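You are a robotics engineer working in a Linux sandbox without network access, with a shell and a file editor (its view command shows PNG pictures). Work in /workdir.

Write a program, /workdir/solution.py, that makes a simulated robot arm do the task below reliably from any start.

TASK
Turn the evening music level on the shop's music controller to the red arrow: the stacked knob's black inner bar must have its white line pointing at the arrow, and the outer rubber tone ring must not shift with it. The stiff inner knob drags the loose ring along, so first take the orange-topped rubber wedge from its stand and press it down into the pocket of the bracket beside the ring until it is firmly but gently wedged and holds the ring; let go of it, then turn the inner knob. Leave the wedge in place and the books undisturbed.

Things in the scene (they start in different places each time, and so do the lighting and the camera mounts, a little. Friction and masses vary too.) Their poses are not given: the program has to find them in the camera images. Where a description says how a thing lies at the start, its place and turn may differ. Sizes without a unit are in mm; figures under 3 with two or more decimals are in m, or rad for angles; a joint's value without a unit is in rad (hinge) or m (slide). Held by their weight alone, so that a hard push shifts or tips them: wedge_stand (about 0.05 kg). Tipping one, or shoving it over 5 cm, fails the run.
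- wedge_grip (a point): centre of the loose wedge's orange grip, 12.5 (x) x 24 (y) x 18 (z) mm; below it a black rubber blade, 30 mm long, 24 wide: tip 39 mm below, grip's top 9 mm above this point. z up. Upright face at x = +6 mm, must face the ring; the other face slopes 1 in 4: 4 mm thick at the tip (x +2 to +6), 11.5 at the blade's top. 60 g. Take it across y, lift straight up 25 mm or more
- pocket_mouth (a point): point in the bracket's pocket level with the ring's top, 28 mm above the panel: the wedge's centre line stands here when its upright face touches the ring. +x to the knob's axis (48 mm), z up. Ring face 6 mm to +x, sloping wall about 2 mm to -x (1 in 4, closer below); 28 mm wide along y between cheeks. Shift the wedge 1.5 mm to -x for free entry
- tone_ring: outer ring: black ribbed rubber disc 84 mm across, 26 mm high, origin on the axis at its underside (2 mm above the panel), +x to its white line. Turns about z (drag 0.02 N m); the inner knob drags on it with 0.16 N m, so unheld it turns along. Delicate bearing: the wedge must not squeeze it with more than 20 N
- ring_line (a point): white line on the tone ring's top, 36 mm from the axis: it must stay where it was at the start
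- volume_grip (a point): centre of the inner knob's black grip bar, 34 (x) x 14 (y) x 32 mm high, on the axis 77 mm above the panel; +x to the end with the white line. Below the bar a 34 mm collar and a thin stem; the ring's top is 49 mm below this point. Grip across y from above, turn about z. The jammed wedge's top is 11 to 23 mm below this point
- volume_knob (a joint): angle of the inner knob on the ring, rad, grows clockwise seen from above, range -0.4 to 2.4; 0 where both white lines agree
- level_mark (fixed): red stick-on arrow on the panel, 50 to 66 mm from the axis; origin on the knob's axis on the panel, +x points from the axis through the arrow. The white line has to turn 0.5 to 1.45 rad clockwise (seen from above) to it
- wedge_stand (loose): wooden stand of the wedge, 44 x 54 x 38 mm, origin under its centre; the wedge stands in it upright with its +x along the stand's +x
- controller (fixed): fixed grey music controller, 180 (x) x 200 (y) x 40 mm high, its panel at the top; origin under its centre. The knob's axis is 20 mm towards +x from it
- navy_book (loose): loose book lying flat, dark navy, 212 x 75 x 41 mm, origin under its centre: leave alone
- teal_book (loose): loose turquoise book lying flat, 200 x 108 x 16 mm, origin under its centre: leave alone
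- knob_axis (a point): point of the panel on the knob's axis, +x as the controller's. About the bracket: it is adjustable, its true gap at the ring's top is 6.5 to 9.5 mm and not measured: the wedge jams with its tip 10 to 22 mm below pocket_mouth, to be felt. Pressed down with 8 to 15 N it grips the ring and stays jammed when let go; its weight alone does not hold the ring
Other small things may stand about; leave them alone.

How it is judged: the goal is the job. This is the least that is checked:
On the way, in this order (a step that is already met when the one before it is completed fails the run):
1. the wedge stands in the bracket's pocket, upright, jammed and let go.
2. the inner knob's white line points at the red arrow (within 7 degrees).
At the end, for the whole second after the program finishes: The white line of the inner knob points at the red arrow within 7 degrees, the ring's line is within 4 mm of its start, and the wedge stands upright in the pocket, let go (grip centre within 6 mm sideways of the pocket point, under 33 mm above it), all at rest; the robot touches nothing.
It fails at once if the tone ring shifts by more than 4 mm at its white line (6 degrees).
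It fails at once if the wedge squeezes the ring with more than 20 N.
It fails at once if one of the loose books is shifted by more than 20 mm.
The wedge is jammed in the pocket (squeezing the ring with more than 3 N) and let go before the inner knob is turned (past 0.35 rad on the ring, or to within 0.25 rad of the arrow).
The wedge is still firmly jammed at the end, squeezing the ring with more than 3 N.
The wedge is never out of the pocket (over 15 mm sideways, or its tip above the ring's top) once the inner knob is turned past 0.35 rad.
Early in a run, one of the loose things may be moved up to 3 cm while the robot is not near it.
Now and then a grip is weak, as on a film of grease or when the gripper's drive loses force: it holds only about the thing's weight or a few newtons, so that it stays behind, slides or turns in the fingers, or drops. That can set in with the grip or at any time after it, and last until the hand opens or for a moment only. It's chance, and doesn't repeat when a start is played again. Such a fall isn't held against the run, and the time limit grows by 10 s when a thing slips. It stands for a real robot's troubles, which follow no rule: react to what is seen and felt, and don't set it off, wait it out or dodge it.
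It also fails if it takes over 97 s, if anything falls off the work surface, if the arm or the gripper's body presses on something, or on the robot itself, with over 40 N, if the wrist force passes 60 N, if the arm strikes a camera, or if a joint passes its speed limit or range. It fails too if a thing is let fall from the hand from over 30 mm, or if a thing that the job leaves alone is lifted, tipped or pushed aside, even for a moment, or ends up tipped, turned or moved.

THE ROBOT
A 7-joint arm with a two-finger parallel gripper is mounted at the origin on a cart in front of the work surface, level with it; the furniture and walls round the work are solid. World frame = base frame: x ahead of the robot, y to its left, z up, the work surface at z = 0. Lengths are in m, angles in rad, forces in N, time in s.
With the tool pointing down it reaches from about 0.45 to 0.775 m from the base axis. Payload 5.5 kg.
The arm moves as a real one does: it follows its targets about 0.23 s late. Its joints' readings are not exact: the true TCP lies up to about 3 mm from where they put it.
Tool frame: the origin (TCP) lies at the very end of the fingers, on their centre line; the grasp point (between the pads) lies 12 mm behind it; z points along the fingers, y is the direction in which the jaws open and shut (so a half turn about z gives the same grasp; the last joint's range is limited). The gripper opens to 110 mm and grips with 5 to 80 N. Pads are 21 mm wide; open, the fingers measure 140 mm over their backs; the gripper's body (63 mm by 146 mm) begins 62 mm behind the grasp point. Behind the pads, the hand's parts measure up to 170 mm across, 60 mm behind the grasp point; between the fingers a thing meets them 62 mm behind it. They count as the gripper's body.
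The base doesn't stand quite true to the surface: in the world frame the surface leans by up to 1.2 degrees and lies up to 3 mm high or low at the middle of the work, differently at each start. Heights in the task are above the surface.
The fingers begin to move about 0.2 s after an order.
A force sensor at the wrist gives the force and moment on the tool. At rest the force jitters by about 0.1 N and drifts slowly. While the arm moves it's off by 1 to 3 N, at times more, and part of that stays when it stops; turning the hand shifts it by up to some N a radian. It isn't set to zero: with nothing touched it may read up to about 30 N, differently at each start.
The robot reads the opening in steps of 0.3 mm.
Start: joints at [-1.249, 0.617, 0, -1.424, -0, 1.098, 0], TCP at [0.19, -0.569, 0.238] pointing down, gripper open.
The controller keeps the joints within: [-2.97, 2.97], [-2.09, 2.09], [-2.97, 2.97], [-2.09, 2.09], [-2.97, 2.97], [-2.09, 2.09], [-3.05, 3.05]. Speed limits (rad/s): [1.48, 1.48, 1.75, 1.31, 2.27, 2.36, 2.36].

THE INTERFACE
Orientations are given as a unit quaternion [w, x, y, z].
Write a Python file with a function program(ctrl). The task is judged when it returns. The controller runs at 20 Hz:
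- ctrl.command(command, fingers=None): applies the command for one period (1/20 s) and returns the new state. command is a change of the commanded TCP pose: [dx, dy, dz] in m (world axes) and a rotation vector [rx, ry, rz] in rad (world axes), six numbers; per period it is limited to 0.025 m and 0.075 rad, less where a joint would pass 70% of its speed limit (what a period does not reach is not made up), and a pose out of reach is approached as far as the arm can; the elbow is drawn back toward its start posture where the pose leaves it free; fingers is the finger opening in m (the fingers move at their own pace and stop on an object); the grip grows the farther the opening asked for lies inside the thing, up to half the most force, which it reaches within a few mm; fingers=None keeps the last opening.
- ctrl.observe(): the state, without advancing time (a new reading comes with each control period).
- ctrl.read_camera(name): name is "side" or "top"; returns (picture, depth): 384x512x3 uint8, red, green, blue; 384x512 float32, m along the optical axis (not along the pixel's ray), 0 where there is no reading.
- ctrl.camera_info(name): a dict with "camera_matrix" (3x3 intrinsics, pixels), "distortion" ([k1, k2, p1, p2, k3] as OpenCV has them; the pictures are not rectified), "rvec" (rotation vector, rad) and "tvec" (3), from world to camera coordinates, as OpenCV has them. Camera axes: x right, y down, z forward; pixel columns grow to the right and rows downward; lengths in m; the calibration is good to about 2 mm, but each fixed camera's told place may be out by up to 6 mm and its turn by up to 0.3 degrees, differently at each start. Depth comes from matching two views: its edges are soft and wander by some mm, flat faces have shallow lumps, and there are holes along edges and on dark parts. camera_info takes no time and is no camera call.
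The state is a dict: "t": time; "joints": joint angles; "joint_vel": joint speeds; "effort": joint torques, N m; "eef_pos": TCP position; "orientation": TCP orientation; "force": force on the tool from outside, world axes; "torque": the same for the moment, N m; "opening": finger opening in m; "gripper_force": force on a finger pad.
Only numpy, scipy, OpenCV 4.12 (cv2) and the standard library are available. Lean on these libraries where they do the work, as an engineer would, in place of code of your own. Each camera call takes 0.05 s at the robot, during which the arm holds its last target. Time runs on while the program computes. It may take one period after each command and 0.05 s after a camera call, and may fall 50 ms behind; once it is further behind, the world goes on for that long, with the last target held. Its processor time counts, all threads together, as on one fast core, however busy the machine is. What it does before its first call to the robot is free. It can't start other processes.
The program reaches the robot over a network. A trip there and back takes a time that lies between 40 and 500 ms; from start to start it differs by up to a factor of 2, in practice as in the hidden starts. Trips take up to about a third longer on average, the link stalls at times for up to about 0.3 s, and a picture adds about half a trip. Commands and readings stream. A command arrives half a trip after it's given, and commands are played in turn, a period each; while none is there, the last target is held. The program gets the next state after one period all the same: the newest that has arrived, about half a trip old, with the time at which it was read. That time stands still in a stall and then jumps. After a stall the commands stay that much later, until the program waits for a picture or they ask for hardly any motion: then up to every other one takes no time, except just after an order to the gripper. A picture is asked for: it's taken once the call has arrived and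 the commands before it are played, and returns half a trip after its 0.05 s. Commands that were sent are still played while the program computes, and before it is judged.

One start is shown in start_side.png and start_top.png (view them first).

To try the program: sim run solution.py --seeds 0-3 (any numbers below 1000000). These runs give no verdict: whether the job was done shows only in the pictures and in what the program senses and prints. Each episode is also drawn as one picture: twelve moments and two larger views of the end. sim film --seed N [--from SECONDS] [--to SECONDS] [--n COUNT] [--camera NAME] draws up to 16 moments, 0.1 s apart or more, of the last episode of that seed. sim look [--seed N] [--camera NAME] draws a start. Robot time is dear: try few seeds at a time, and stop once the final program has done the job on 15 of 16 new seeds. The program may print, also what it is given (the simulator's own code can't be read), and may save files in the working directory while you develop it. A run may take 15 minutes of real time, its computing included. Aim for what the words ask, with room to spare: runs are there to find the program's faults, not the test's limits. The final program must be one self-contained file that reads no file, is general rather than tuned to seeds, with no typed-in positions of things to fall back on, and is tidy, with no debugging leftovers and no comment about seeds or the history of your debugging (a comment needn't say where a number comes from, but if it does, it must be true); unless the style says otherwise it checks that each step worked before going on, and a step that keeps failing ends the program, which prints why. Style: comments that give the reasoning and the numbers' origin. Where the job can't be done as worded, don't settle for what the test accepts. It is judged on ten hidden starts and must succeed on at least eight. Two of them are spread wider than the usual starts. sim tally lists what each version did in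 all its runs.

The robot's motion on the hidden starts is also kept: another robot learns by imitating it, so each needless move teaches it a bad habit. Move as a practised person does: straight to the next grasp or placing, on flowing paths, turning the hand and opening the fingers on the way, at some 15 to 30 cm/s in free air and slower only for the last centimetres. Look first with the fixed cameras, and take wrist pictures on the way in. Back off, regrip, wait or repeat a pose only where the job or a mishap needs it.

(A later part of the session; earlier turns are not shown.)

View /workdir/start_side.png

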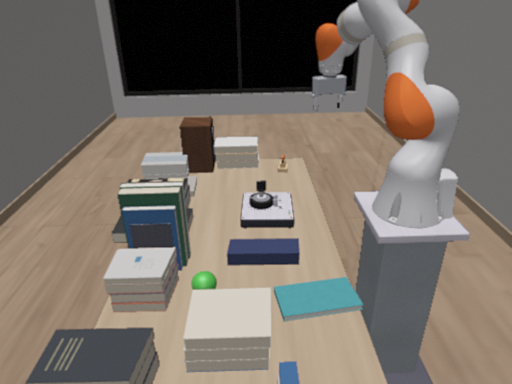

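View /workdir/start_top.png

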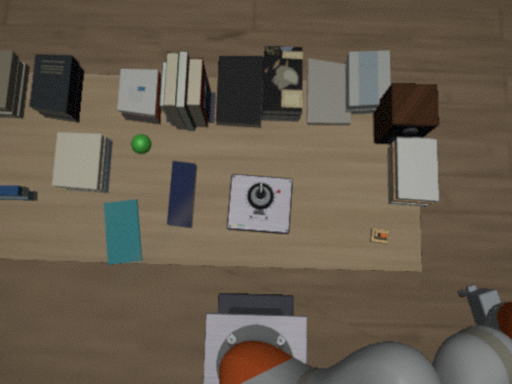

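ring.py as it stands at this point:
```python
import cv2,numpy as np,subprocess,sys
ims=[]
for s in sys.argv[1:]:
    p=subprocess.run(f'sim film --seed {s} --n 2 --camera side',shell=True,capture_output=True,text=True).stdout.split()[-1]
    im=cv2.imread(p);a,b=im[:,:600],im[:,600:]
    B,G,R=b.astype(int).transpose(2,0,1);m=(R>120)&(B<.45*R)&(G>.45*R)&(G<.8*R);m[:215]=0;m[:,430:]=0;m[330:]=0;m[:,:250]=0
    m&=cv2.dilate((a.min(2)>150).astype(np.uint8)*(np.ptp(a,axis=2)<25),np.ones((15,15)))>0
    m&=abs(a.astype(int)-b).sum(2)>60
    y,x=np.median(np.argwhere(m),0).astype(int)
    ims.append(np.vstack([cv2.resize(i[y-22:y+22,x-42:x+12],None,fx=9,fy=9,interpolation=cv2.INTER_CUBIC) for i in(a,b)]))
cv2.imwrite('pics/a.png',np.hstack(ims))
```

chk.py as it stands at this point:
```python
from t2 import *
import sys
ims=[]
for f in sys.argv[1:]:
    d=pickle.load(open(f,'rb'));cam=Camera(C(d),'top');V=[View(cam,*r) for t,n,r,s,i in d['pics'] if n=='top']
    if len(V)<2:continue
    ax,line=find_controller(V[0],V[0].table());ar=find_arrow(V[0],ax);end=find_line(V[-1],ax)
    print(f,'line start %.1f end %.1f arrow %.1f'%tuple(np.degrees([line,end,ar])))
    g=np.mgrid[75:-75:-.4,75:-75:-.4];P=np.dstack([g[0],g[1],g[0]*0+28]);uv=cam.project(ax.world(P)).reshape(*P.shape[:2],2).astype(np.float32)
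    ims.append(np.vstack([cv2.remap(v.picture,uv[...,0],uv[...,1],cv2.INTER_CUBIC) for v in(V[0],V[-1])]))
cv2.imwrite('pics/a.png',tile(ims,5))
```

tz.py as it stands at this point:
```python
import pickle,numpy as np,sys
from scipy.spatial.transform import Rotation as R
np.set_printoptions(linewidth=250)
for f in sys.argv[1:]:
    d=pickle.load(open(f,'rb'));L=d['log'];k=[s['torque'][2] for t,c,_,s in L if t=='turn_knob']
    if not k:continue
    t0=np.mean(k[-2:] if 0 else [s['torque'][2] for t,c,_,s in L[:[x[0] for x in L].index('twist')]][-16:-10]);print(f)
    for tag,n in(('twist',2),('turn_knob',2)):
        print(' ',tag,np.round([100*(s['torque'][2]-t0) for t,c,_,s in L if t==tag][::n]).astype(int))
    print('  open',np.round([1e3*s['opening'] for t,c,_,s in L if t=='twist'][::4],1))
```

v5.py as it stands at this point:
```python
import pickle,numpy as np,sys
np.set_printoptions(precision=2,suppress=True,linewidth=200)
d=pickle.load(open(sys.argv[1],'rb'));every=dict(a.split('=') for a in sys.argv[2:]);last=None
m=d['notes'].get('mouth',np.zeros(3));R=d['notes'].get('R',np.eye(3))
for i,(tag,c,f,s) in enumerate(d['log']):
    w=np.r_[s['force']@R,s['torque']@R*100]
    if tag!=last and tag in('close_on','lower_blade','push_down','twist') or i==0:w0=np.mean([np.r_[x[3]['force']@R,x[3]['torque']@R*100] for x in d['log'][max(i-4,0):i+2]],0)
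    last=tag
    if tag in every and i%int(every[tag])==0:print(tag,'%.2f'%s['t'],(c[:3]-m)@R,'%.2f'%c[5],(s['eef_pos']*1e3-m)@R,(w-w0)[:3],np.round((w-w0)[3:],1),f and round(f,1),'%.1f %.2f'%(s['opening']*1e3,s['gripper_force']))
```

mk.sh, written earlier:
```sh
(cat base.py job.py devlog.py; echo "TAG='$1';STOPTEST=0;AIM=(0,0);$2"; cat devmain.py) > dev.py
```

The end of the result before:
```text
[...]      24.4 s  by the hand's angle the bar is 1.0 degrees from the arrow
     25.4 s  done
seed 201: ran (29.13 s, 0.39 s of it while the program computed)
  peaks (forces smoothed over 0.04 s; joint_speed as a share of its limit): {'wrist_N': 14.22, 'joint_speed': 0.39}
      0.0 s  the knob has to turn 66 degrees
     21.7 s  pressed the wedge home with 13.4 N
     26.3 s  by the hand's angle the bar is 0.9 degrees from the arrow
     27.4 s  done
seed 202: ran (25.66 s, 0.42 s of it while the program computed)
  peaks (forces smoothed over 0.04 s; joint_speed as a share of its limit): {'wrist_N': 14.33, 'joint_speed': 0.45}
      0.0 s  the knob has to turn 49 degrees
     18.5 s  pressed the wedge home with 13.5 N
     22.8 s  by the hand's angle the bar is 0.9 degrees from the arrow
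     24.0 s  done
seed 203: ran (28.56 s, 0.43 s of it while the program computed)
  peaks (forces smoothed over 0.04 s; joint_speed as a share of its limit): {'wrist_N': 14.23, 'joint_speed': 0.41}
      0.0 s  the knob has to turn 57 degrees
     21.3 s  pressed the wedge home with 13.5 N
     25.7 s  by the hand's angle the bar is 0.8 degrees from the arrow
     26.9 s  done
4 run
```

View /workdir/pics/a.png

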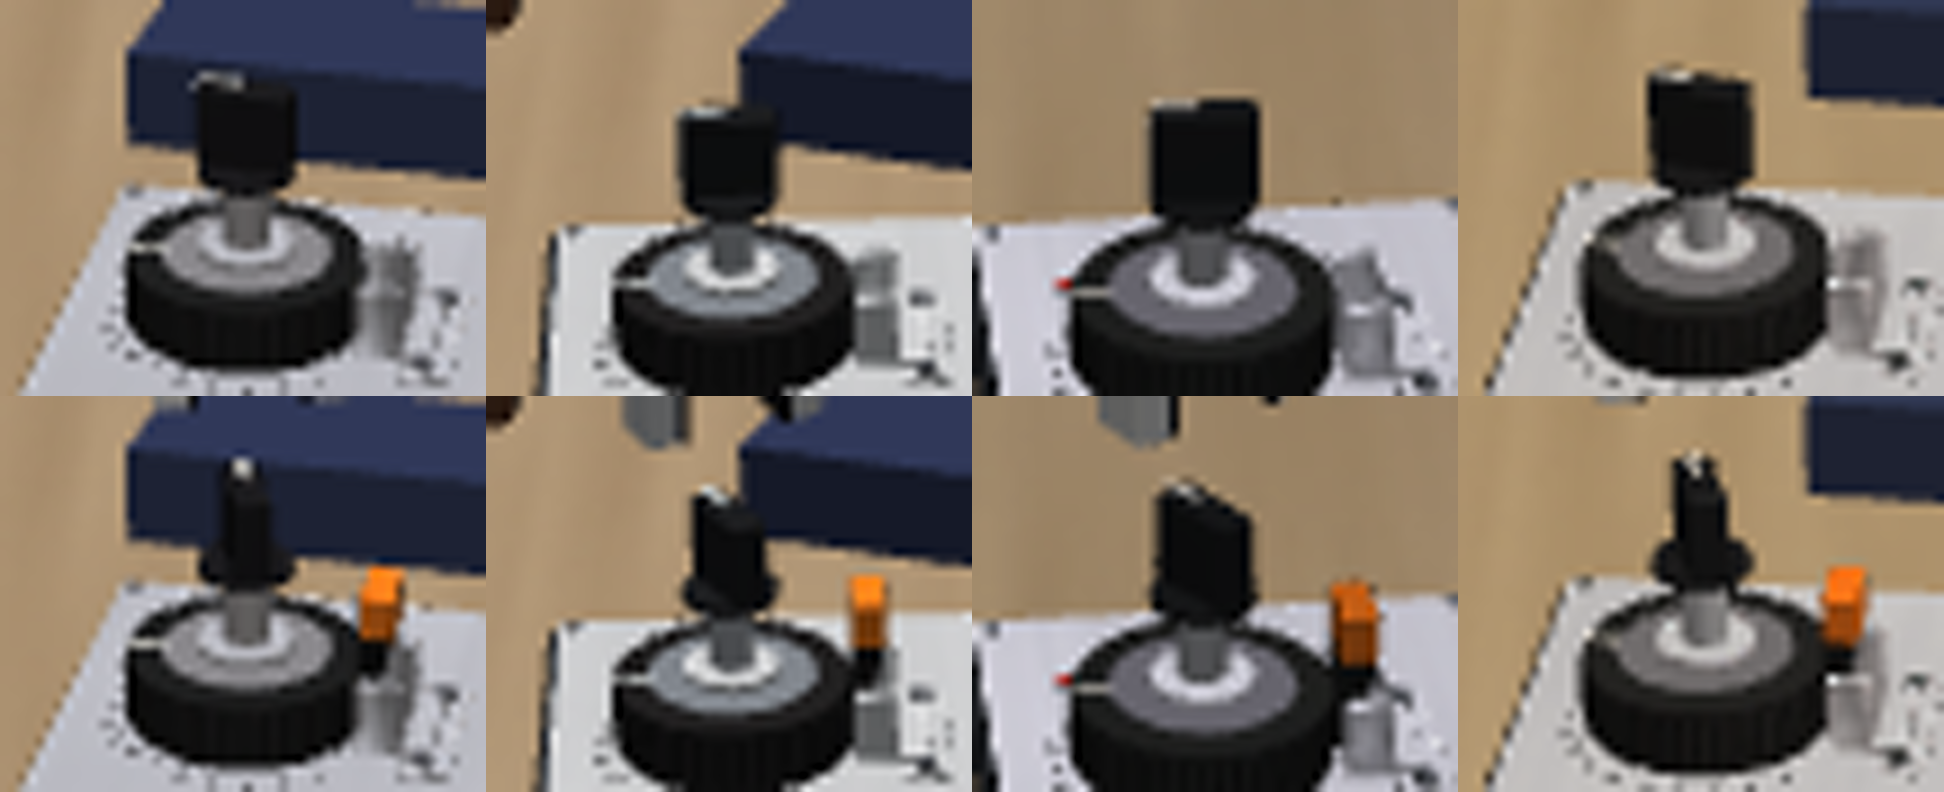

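```bash
cd /workdir && sim run solution.py --seeds 204-207 | grep -v "drawn\|printed"; python3 ring.py 204 205 206 207; cp pics/a.png pics/b.png; sim run solution.py --seeds 208-211 | grep -v "drawn\|printed"; python3 ring.py 208 209 210 211
```

View /workdir/pics/b.png

View /workdir/pics/a.png

```text
seed 204: ran (27.58 s, 0.42 s of it while the program computed)
  peaks (forces smoothed over 0.04 s; joint_speed as a share of its limit): {'wrist_N': 14.07, 'joint_speed': 0.35}
      0.0 s  the knob has to turn 77 degrees
     20.0 s  pressed the wedge home with 13.5 N
     24.8 s  by the hand's angle the bar is 1.0 degrees from the arrow
     25.9 s  done
seed 205: ran (27.32 s, 0.41 s of it while the program computed)
  peaks (forces smoothed over 0.04 s; joint_speed as a share of its limit): {'wrist_N': 13.91, 'joint_speed': 0.36}
      0.0 s  the knob has to turn 49 degrees
     20.1 s  pressed the wedge home with 13.5 N
     24.4 s  by the hand's angle the bar is 0.7 degrees from the arrow
     25.6 s  done
seed 206: ran (25.42 s, 0.37 s of it while the program computed)
  peaks (forces smoothed over 0.04 s; joint_speed as a share of its limit): {'wrist_N': 14.61, 'joint_speed': 0.38}
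      0.0 s  the knob has to turn 45 degrees
     18.0 s  pressed the wedge home with 13.4 N
     22.4 s  by the hand's angle the bar is 1.1 degrees from the arrow
     23.6 s  done
seed 207: ran (25.94 s, 0.4 s of it while the program computed)
  peaks (forces smoothed over 0.04 s; joint_speed as a share of its limit): {'wrist_N': 13.85, 'joint_speed': 0.34}
      0.0 s  the knob has to turn 56 degrees
     18.9 s  pressed the wedge home with 13.5 N
     23.2 s  by the hand's angle the bar is 1.0 degrees from the arrow
     24.3 s  done
4 run
seed 208: ran (29.05 s, 0.42 s of it while the program computed)
  peaks (forces smoothed over 0.04 s; joint_speed as a share of its limit): {'wrist_N': 14.71, 'joint_speed': 0.53}
      0.0 s  the knob has to turn 55 degrees
     21.4 s  pressed the wedge home with 13.4 N
     26.0 s  by the hand's angle the bar is 1.1 degrees from the arrow
     27.2 s  done
seed 209: ran (27.8 s, 0.4 s of it while the program computed)
  peaks (forces smoothed over 0.04 s; joint_speed as a share of its limit): {'wrist_N': 13.94, 'joint_speed': 0.55}
      0.0 s  the knob has to turn 55 degrees
     20.3 s  pressed the wedge home with 13.6 N
     24.9 s  by the hand's angle the bar is 0.8 degrees from the arrow
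     26.0 s  done
seed 210: ran (24.6 s, 0.35 s of it while the program computed)
  peaks (forces smoothed over 0.04 s; joint_speed as a share of its limit): {'wrist_N': 14.06, 'joint_speed': 0.3}
      0.0 s  the knob has to turn 35 degrees
     18.1 s  pressed the wedge home with 13.5 N
     21.8 s  by the hand's angle the bar is 1.0 degrees from the arrow
     23.0 s  done
seed 211: ran (26.37 s, 0.43 s of it while the program computed)
  peaks (forces smoothed over 0.04 s; joint_speed as a share of its limit): {'wrist_N': 14.89, 'joint_speed': 0.38}
      0.0 s  the knob has to turn 64 degrees
     18.9 s  pressed the wedge home with 13.6 N
     23.5 s  by the hand's angle the bar is 0.8 degrees from the arrow
     24.7 s  done
4 run
```

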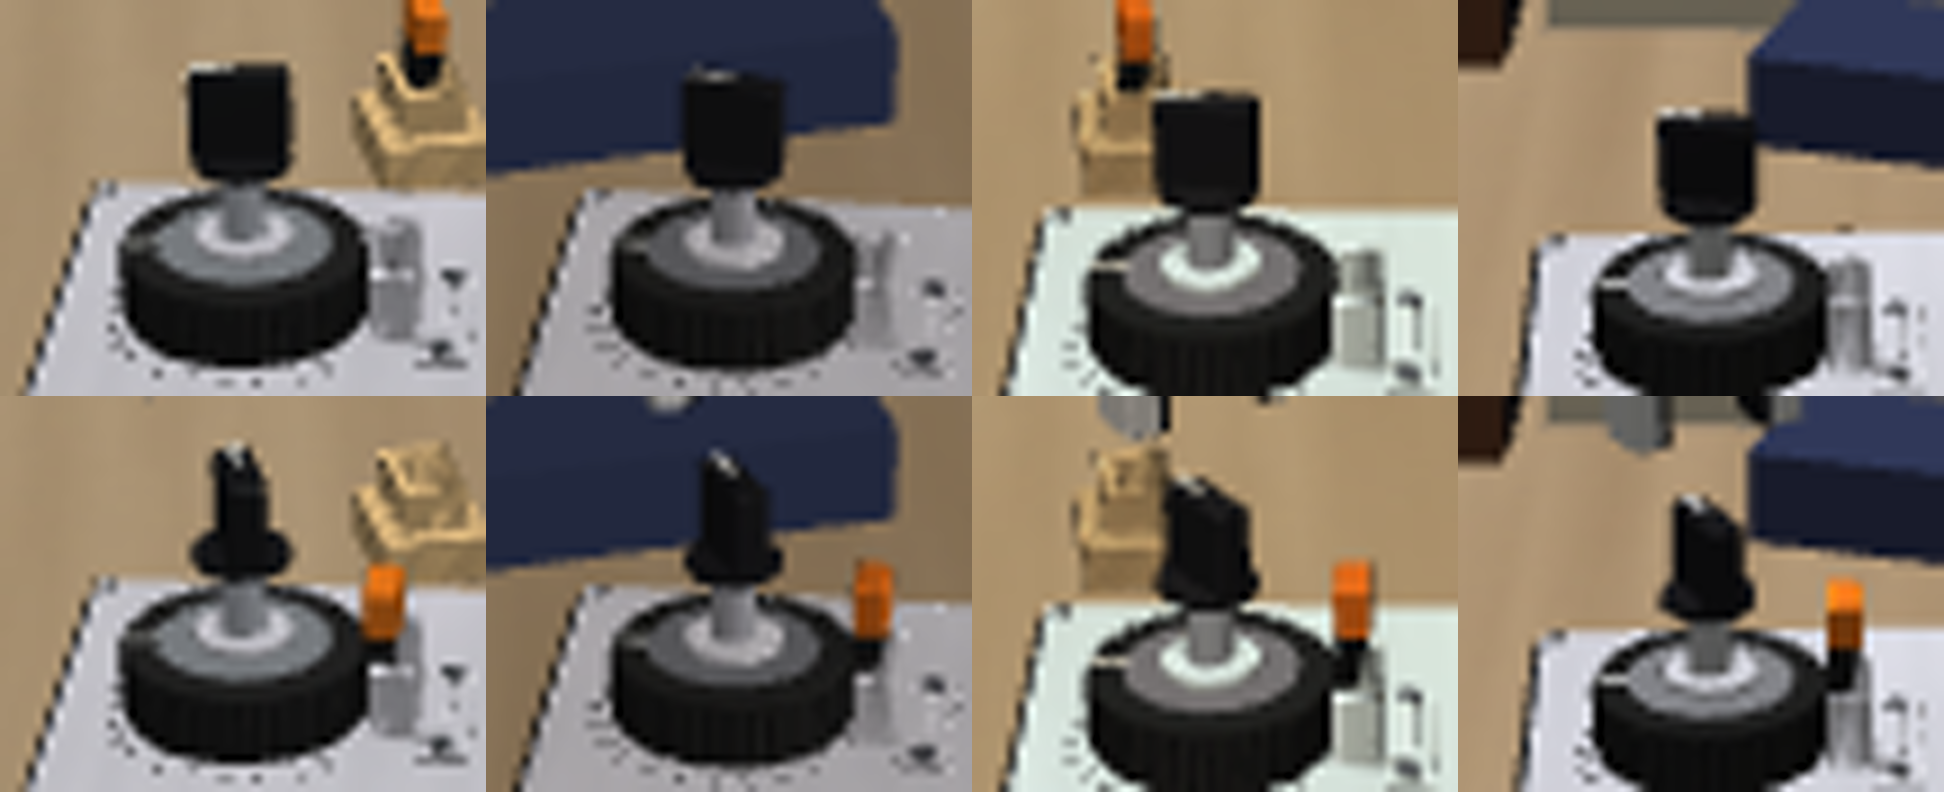

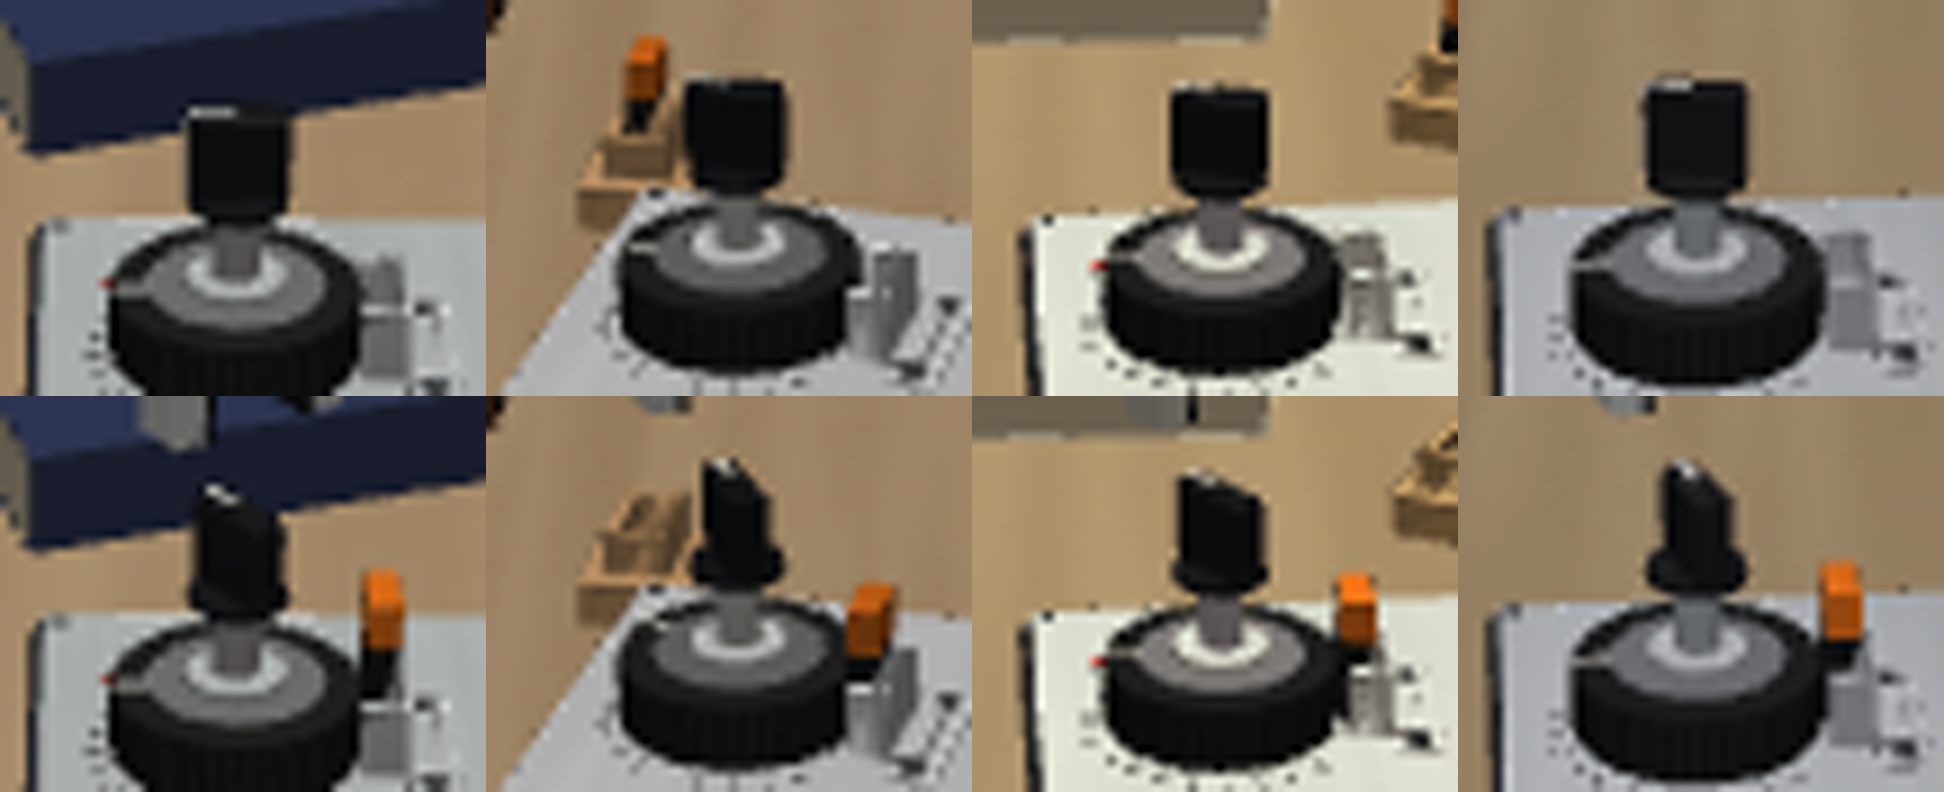

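```bash
cd /workdir && export OMP_NUM_THREADS=1; p=$(sim film --seed 209 --from 12 --to 27 --n 16 --camera side | awk '{print $NF}'); python3 - $p <<'E'
import cv2,sys,numpy as np
im=cv2.imread(sys.argv[1]);print(im.shape);H,W=im.shape[0]//4,im.shape[1]//4
cv2.imwrite('pics/b.png',im)
E
sh mk.sh g2 "" && sim run dev.py --seeds 209 | tail -20; python3 chk.py data/g2*; python3 tz.py data/g2*;  python3 v5.py data/g2* lower_blade=4 regrip=2 push_down=4 press_wedge=2 twist=3| cut -c1-150
```

View /workdir/pics/b.png

View /workdir/pics/a.png

```text
(900, 1200, 3)
      0.0 s  the knob has to turn 55 degrees
      0.0 s  axis [597.64 -50.73  38.7 ] -0.25 wedge [ 642.77 -224.04   57.25] -0.17 line 0.06
      4.6 s  hand [ 1.23 -5.76  1.41] vs guess [-0.73 -6.71 -0.94]
      4.6 s  stand change 0.25 [-0.43 -2.09 -0.32] 0.03
      6.8 s  grasp offset 0.4684999999999988 opening 23.6 grip 40.0
      9.4 s  hand [ 2.   -2.81  2.87] vs guess [0.85 2.02 1.18]
      9.4 s  held [-0.9   0.    5.71] tip [  6.29   0.   -33.09] pitch -0.031 fused [  6.97  -0.01 -33.81]
     13.5 s  cheek [-0.02  1.29 -6.31]
     17.3 s  stop at [  1.34   1.14 -19.84] force [ 1.32 -0.02  4.46]
     20.0 s  pressed the wedge home with 13.5 N
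     20.0 s  at [-0.05  0.   -0.18] force [ 0.04  0.17 13.84]
     21.2 s  wedge in pocket at 1.3 17.8 n 24
     22.7 s  bar opening 14.2 grip 27.8
     24.5 s  by the hand's angle the bar is 0.8 degrees from the arrow
     24.5 s  AXIS ERROR [-0.3  -0.14 70.96] opening 14.2 lag 0.041
     25.7 s  wedge in pocket at 1.3 17.8 n 24
     25.7 s  done
    /workdir/data/g2_5757.3.pkl
seed 209 drawn, picture: /workdir/pics/film_67_209.png
1 run
data/g2_5757.3.pkl line start 3.3 end -50.3 arrow -51.8
data/g2_5757.3.pkl
  twist [15 15 14 16 16 17 17 19 21 23 25 27 29 31 31 34 33 34 35]
  turn_knob [ 0  1  0  1  0  1  0  1 -1  1 35 35 35 35 19 20 20 19 20 20 19 20]
  open [14.2 14.2 14.2 14.2 14.2 14.2 14.2 14.2 14.2 14.2]
lower_blade 10.55 [0. 0. 4.] 1.00 [-0.03  0.04  4.97] [0.39 0.47 0.13] [-0.4 -1.1  0.2] 23.8 23.9 14.08
lower_blade 10.74 [0.  0.  2.8] 1.00 [-0.02  0.    4.19] [ 0.25  0.25 -0.21] [ 0.8 -0.7 -0.5] 23.8 23.9 7.17
lower_blade 10.95 [ 0.   -0.    1.98] 1.00 [-0.01 -0.    3.86] [ 0.61  0.09 -0.08] [ 0.5 -0.7  0.5] 23.8 23.9 7.17
lower_blade 11.15 [0.   0.   1.23] 1.00 [-0.02  0.    2.98] [0.6  0.32 0.01] [ 0.3 -0.7 -0.9] 23.8 23.9 7.17
lower_blade 11.35 [0.   0.   0.33] 1.00 [-0.02 -0.    2.15] [0.43 0.54 0.17] [-0. -1. -0.] 23.8 23.9 7.17
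lower_blade 11.55 [ 0.    0.   -0.41] 1.00 [-0.02 -0.01  1.38] [0.66 0.15 0.31] [ 0.7 -0.4  1.4] 23.8 23.9 7.17
lower_blade 11.75 [ 0.    0.   -1.27] 1.00 [-0.02 -0.    0.53] [ 0.51  0.14 -0.25] [ 0.2 -0.7  1.1] 23.8 23.9 7.17
lower_blade 11.95 [ 0.    0.   -2.06] 1.00 [-0.02 -0.01 -0.26] [0.56 0.44 0.29] [-0.6 -0.4 -0.2] 23.8 23.9 7.17
lower_blade 12.15 [ 0.    0.   -2.88] 1.00 [-0.02  0.   -1.08] [ 0.44  0.01 -0.06] [-0.2 -1.3 -0.1] 23.8 23.9 7.17
lower_blade 12.35 [ 0.    0.   -3.69] 1.00 [-0.02 -0.   -1.89] [ 0.33  0.23 -0.21] [ 0.6 -1.5  0.1] 23.8 23.9 7.17
lower_blade 12.54 [ 0.   0.  -4.5] 1.00 [-0.02 -0.   -2.67] [0.41 0.68 0.08] [-0.1 -0.6  0.8] 23.8 23.9 7.17
lower_blade 12.75 [ 0.    0.5  -5.32] 1.00 [-0.02 -0.   -3.52] [0.67 0.38 0.29] [-0.3 -1.   1.5] 23.8 23.9 7.17
lower_blade 12.95 [ 0.    1.3  -6.08] 1.00 [-0.02 -0.   -4.32] [0.71 0.33 0.36] [-0.9 -0.7  1.2] 23.8 23.9 7.17
lower_blade 13.15 [ 0.    1.54 -6.5 ] 1.00 [-0.02  0.44 -5.14] [0.62 0.36 0.17] [-0.8 -0.2  0.4] 23.8 23.9 7.17
lower_blade 13.35 [ 0.    2.25 -6.5 ] 1.00 [-0.02  1.06 -5.94] [0.7  0.38 0.07] [ 0.9 -1.1  0.3] 23.8 23.9 7.17
lower_blade 13.54 [-0.    1.19 -6.5 ] 1.00 [-0.01  1.35 -6.35] [ 0.06 -2.02  1.62] [-54.    4.1   1.3] 23.8 23.9 6.77
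lower_blade 13.74 [-0.01  1.15 -7.7 ] 1.00 [-0.01  1.81 -6.45] [ 0.11 -3.42  2.81] [-85.3  10.3   2.3] 23.8 23.9 5.71
lower_blade 13.95 [-0.01  1.11 -8.53] 1.00 [ 0.01  1.57 -6.65] [ 0.53 -0.36  0.25] [-10.8  -1.8   0.7] 23.8 23.9 5.82
lower_blade 14.15 [-0.01  1.11 -9.24] 1.00 [-0.03  1.27 -7.53] [ 0.44  0.24 -0.11] [ 0.8 -0.5  0.6] 23.8 23.9 5.82
lower_blade 14.34 [ -0.01   1.11 -10.19] 1.00 [-0.04  1.15 -8.32] [0.68 0.61 0.19] [-0.2 -0.3  0.4] 23.8 23.9 5.82
lower_blade 14.54 [ -0.01   1.11 -10.91] 1.00 [-0.04  1.13 -9.09] [0.7  0.5  0.04] [ 0.7  0.1 -0.3] 23.8 23.9 5.82
lower_blade 14.75 [ -0.01   1.11 -11.75] 1.00 [-0.04  1.11 -9.97] [0.5  0.67 0.14] [-0.1 -0.6 -0.2] 23.8 23.9 5.82
lower_blade 14.95 [ -0.01   1.11 -12.55] 1.00 [ -0.04   1.11 -10.75] [0.35 0.17 0.04] [ 0.1 -0.7  0.3] 23.8 23.9 5.82
lower_blade 15.15 [ -0.01   1.11 -13.37] 1.00 [ -0.04   1.11 -11.58] [ 0.52  0.44 -0.22] [-0.1 -0.5  0.5] 23.8 23.9 5.82
lower_blade 15.35 [ -0.01   1.11 -14.19] 1.00 [ -0.04   1.11 -12.39] [ 0.63  0.26 -0.33] [ 0.9 -1.2 -0.2] 23.8 23.9 5.82
lower_blade 15.55 [ -0.01   1.11 -14.99] 1.00 [ -0.04   1.11 -13.2 ] [ 0.47  0.06 -0.24] [ 1.  -1.5  0.3] 23.8 23.9 5.82
lower_blade 15.75 [ -0.01   1.11 -15.81] 1.00 [ -0.03   1.11 -14.01] [0.76 0.45 0.01] [-0.4 -5.5  0.7] 23.8 23.9 5.82
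lower_blade 15.95 [  0.1    1.11 -16.59] 1.00 [  0.07   1.12 -14.77] [1.29 0.48 0.97] [ -0.1 -21.5   1. ] 23.8 23.9 5.82
lower_blade 16.14 [  0.31   1.11 -17.34] 1.00 [  0.17   1.13 -15.5 ] [2.45 0.55 1.84] [  0.4 -38.8   1.4] 23.8 23.9 5.82
lower_blade 16.35 [  0.53   1.11 -18.09] 1.00 [  0.34   1.14 -16.28] [2.8  0.86 2.41] [  0.2 -47.4   0.9] 23.8 23.9 5.82
lower_blade 16.55 [  0.75   1.11 -18.84] 1.00 [  0.53   1.14 -17.03] [2.74 0.15 2.25] [  1.7 -48.8   2.3] 23.8 23.9 5.82
lower_blade 16.75 [  0.97   1.11 -19.6 ] 1.00 [  0.74   1.14 -17.79] [2.73 0.35 2.13] [ -0.4 -47.4   1. ] 23.8 23.9 5.82
lower_blade 16.95 [  1.19   1.11 -20.33] 1.00 [  0.95   1.14 -18.55] [2.84 0.26 2.19] [ -0.5 -45.4   1.4] 23.8 23.9 5.82
lower_blade 17.14 [  1.42   1.11 -21.12] 1.00 [  1.16   1.14 -19.28] [2.74 0.68 2.05] [ -0.4 -43.3   2.4] 23.8 23.9 5.82
lower_blade 17.34 [  1.57   1.11 -20.34] 1.00 [  1.4    1.15 -19.97] [2.3  0.51 5.65] [ -1.  -24.9   1.9] 23.8 23.9 5.82
regrip 17.44 [  1.57   1.11 -20.34] 1.00 [  1.51   1.15 -20.29] [0.91 0.64 9.1 ] [-3.5 -3.5  2.6] 25.5 23.9 5.82
regrip 17.55 [  1.57   1.11 -20.34] 1.00 [  1.66   1.18 -20.61] [ 0.27  0.55 12.03] [-0.5 11.2  2.2] 25.5 23.9 5.83
regrip 17.65 [  1.57   1.11 -20.34] 1.00 [  1.69   1.18 -20.72] [-0.19  0.78  8.95] [ 1.7 14.8  2.2] 23.4 23.9 5.84
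regrip 17.74 [  1.57   1.11 -20.34] 1.00 [  1.66   1.17 -20.64] [1.21 1.06 0.87] [ 13.2 -18.7   1.4] 23.4 23.9 5.85
regrip 17.85 [  1.57   1.11 -20.34] 1.00 [  1.56   1.13 -20.53] [0.04 0.34 0.46] [ 1.2 -1.1  0.1] 23.4 25.3 0.00
regrip 17.95 [  1.57   1.11 -20.34] 1.00 [  1.55   1.12 -20.43] [0.45 0.36 0.37] [ 1.4 -0.7  0.4] 23.4 25.6 0.00
regrip 18.04 [  1.57   1.11 -20.34] 1.00 [  1.56   1.11 -20.38] [0.21 0.26 0.47] [ 0.8 -0.7  0.5] 23.4 24.7 0.00
regrip 18.14 [  1.57   1.11 -20.34] 1.00 [  1.57   1.16 -20.35] [0.35 0.8  0.56] [15.9 -2.   0.9] 23.4 23.9 18.90
push_down 18.35 [  1.25   1.06 -20.75] 1.00 [  1.57   1.17 -20.34] [ 0.04  0.01 -0.44] [ 2.4 -2.1 -0.3] 23.4 23.9 19.38
push_down 18.55 [  1.25   1.07 -20.76] 1.00 [  1.57   1.17 -20.36] [0.22 0.06 0.94] [ 2.4 -4.6 -0.3] 23.4 23.9 19.38
push_down 18.74 [  1.25   1.08 -20.76] 1.00 [  1.56   1.17 -20.42] [0.41 0.17 6.81] [ 1.2 -4.8  0.2] 23.4 23.9 19.38
push_down 18.94 [  1.24   1.09 -20.78] 1.00 [  1.55   1.17 -20.44] [0.36 0.05 8.79] [-1.1 -2.2 -0.1] 23.4 23.9 19.38
push_down 19.14 [  1.18   1.08 -20.85] 1.00 [  1.55   1.18 -20.44] [0.25 0.01 9.24] [-2.9  1.1 -0.1] 23.4 23.9 19.38
push_down 19.35 [  1.13   1.08 -20.91] 1.00 [  1.54   1.17 -20.45] [ 0.21 -0.17 10.37] [-6.1  2.6  0.4] 23.4 23.9 19.38
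push_down 19.55 [  1.09   1.08 -20.96] 1.00 [  1.54   1.18 -20.47] [ 0.25 -0.3  11.43] [-7.6  0.9 -0.1] 23.4 23.9 19.38
push_down 19.75 [  1.07   1.07 -21.  ] 1.00 [  1.53   1.18 -20.5 ] [ 0.32 -0.46 12.67] [-8.2  0.1  0.2] 23.4 23.9 19.38
push_down 19.95 [  1.05   1.07 -21.02] 1.00 [  1.52   1.18 -20.52] [ 0.61 -0.12 13.37] [-9.5 -0.2  0.3] 23.4 23.9 19.38
press_wedge 20.05 [  1.05   1.07 -21.03] 1.00 [  1.52   1.18 -20.53] [ 0.65 -0.27 13.8 ] [-9.5 -0.6  0.9] 42.0 23.9 19.38
press_wedge 20.15 [  1.05   1.07 -21.03] 1.00 [  1.52   1.18 -20.53] [ 0.43 -0.31 14.16] [-9.4 -0.9  0.2] 42.0 23.9 19.38
press_wedge 20.25 [  1.05   1.07 -21.03] 1.00 [  1.52   1.18 -20.53] [ 0.74 -0.31 14.49] [-9.6 -0.5  0.6] 42.0 23.9 19.38
twist 22.74 [49.53 -0.55  8.86] 1.00 [49.52 -0.44  8.87] [ 0.12  0.52 -0.11] [13.1 -0.9  6.9] 12.0 14.2 39.24
twist 22.89 [49.53 -0.42  8.86] 0.92 [49.52 -0.44  8.87] [0.06 0.74 0.02] [13.5 -1.8  6.5] 12.0 14.2 39.24
twist 23.04 [49.53 -0.37  8.86] 0.79 [49.51 -0.35  8.87] [ 0.16  1.13 -0.12] [21.6 -0.6  7.8] 12.0 14.2 39.25
twist 23.19 [49.52 -0.28  8.86] 0.67 [49.52 -0.34  8.87] [-0.73  0.9   0.67] [9.2 1.2 8.5] 12.0 14.2 39.25
twist 23.34 [49.51 -0.28  8.86] 0.55 [49.51 -0.35  8.85] [ 0.72 -0.27  2.08] [-18.4  -1.4   9.1] 12.0 14.2 39.25
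twist 23.49 [49.51 -0.3   8.86] 0.43 [49.49 -0.36  8.84] [ 0.64 -1.46  0.53] [-47.3  -2.6  11.6] 12.0 14.2 39.25
twist 23.64 [49.51 -0.36  8.86] 0.30 [49.46 -0.4   8.83] [ 0.72 -2.39  0.85] [-73.5  -1.4  13.7] 12.0 14.2 39.25
twist 23.79 [49.45 -0.44  8.86] 0.18 [49.43 -0.45  8.83] [-0.87 -4.94  2.84] [-93.6   4.2  16.9] 12.0 14.2 39.25
twist 23.94 [49.43 -0.53  8.86] 0.08 [49.4  -0.52  8.82] [-0.07 -3.02  2.46] [-106.6   11.1   19.2] 12.0 14.2 39.25
twist 24.08 [49.37 -0.59  8.86] 0.06 [49.35 -0.58  8.82] [-2.71 -4.14  3.25] [-114.7   18.    21.2] 12.0 14.2 39.25
twist 24.24 [49.29 -0.66  8.86] 0.06 [49.29 -0.65  8.81] [-2.31 -4.18  2.4 ] [-120.    23.1   24.4] 12.0 14.2 39.25
twist 24.38 [49.22 -0.73  8.86] 0.06 [49.24 -0.7   8.82] [-2.13 -3.42  1.58] [-122.4   27.7   24.1] 12.0 14.2 39.25
twist 24.54 [49.19 -0.79  8.86] 0.06 [49.22 -0.77  8.82] [-1.12 -3.55  1.16] [-116.8   10.3   25.3] 12.0 14.2 39.25
```

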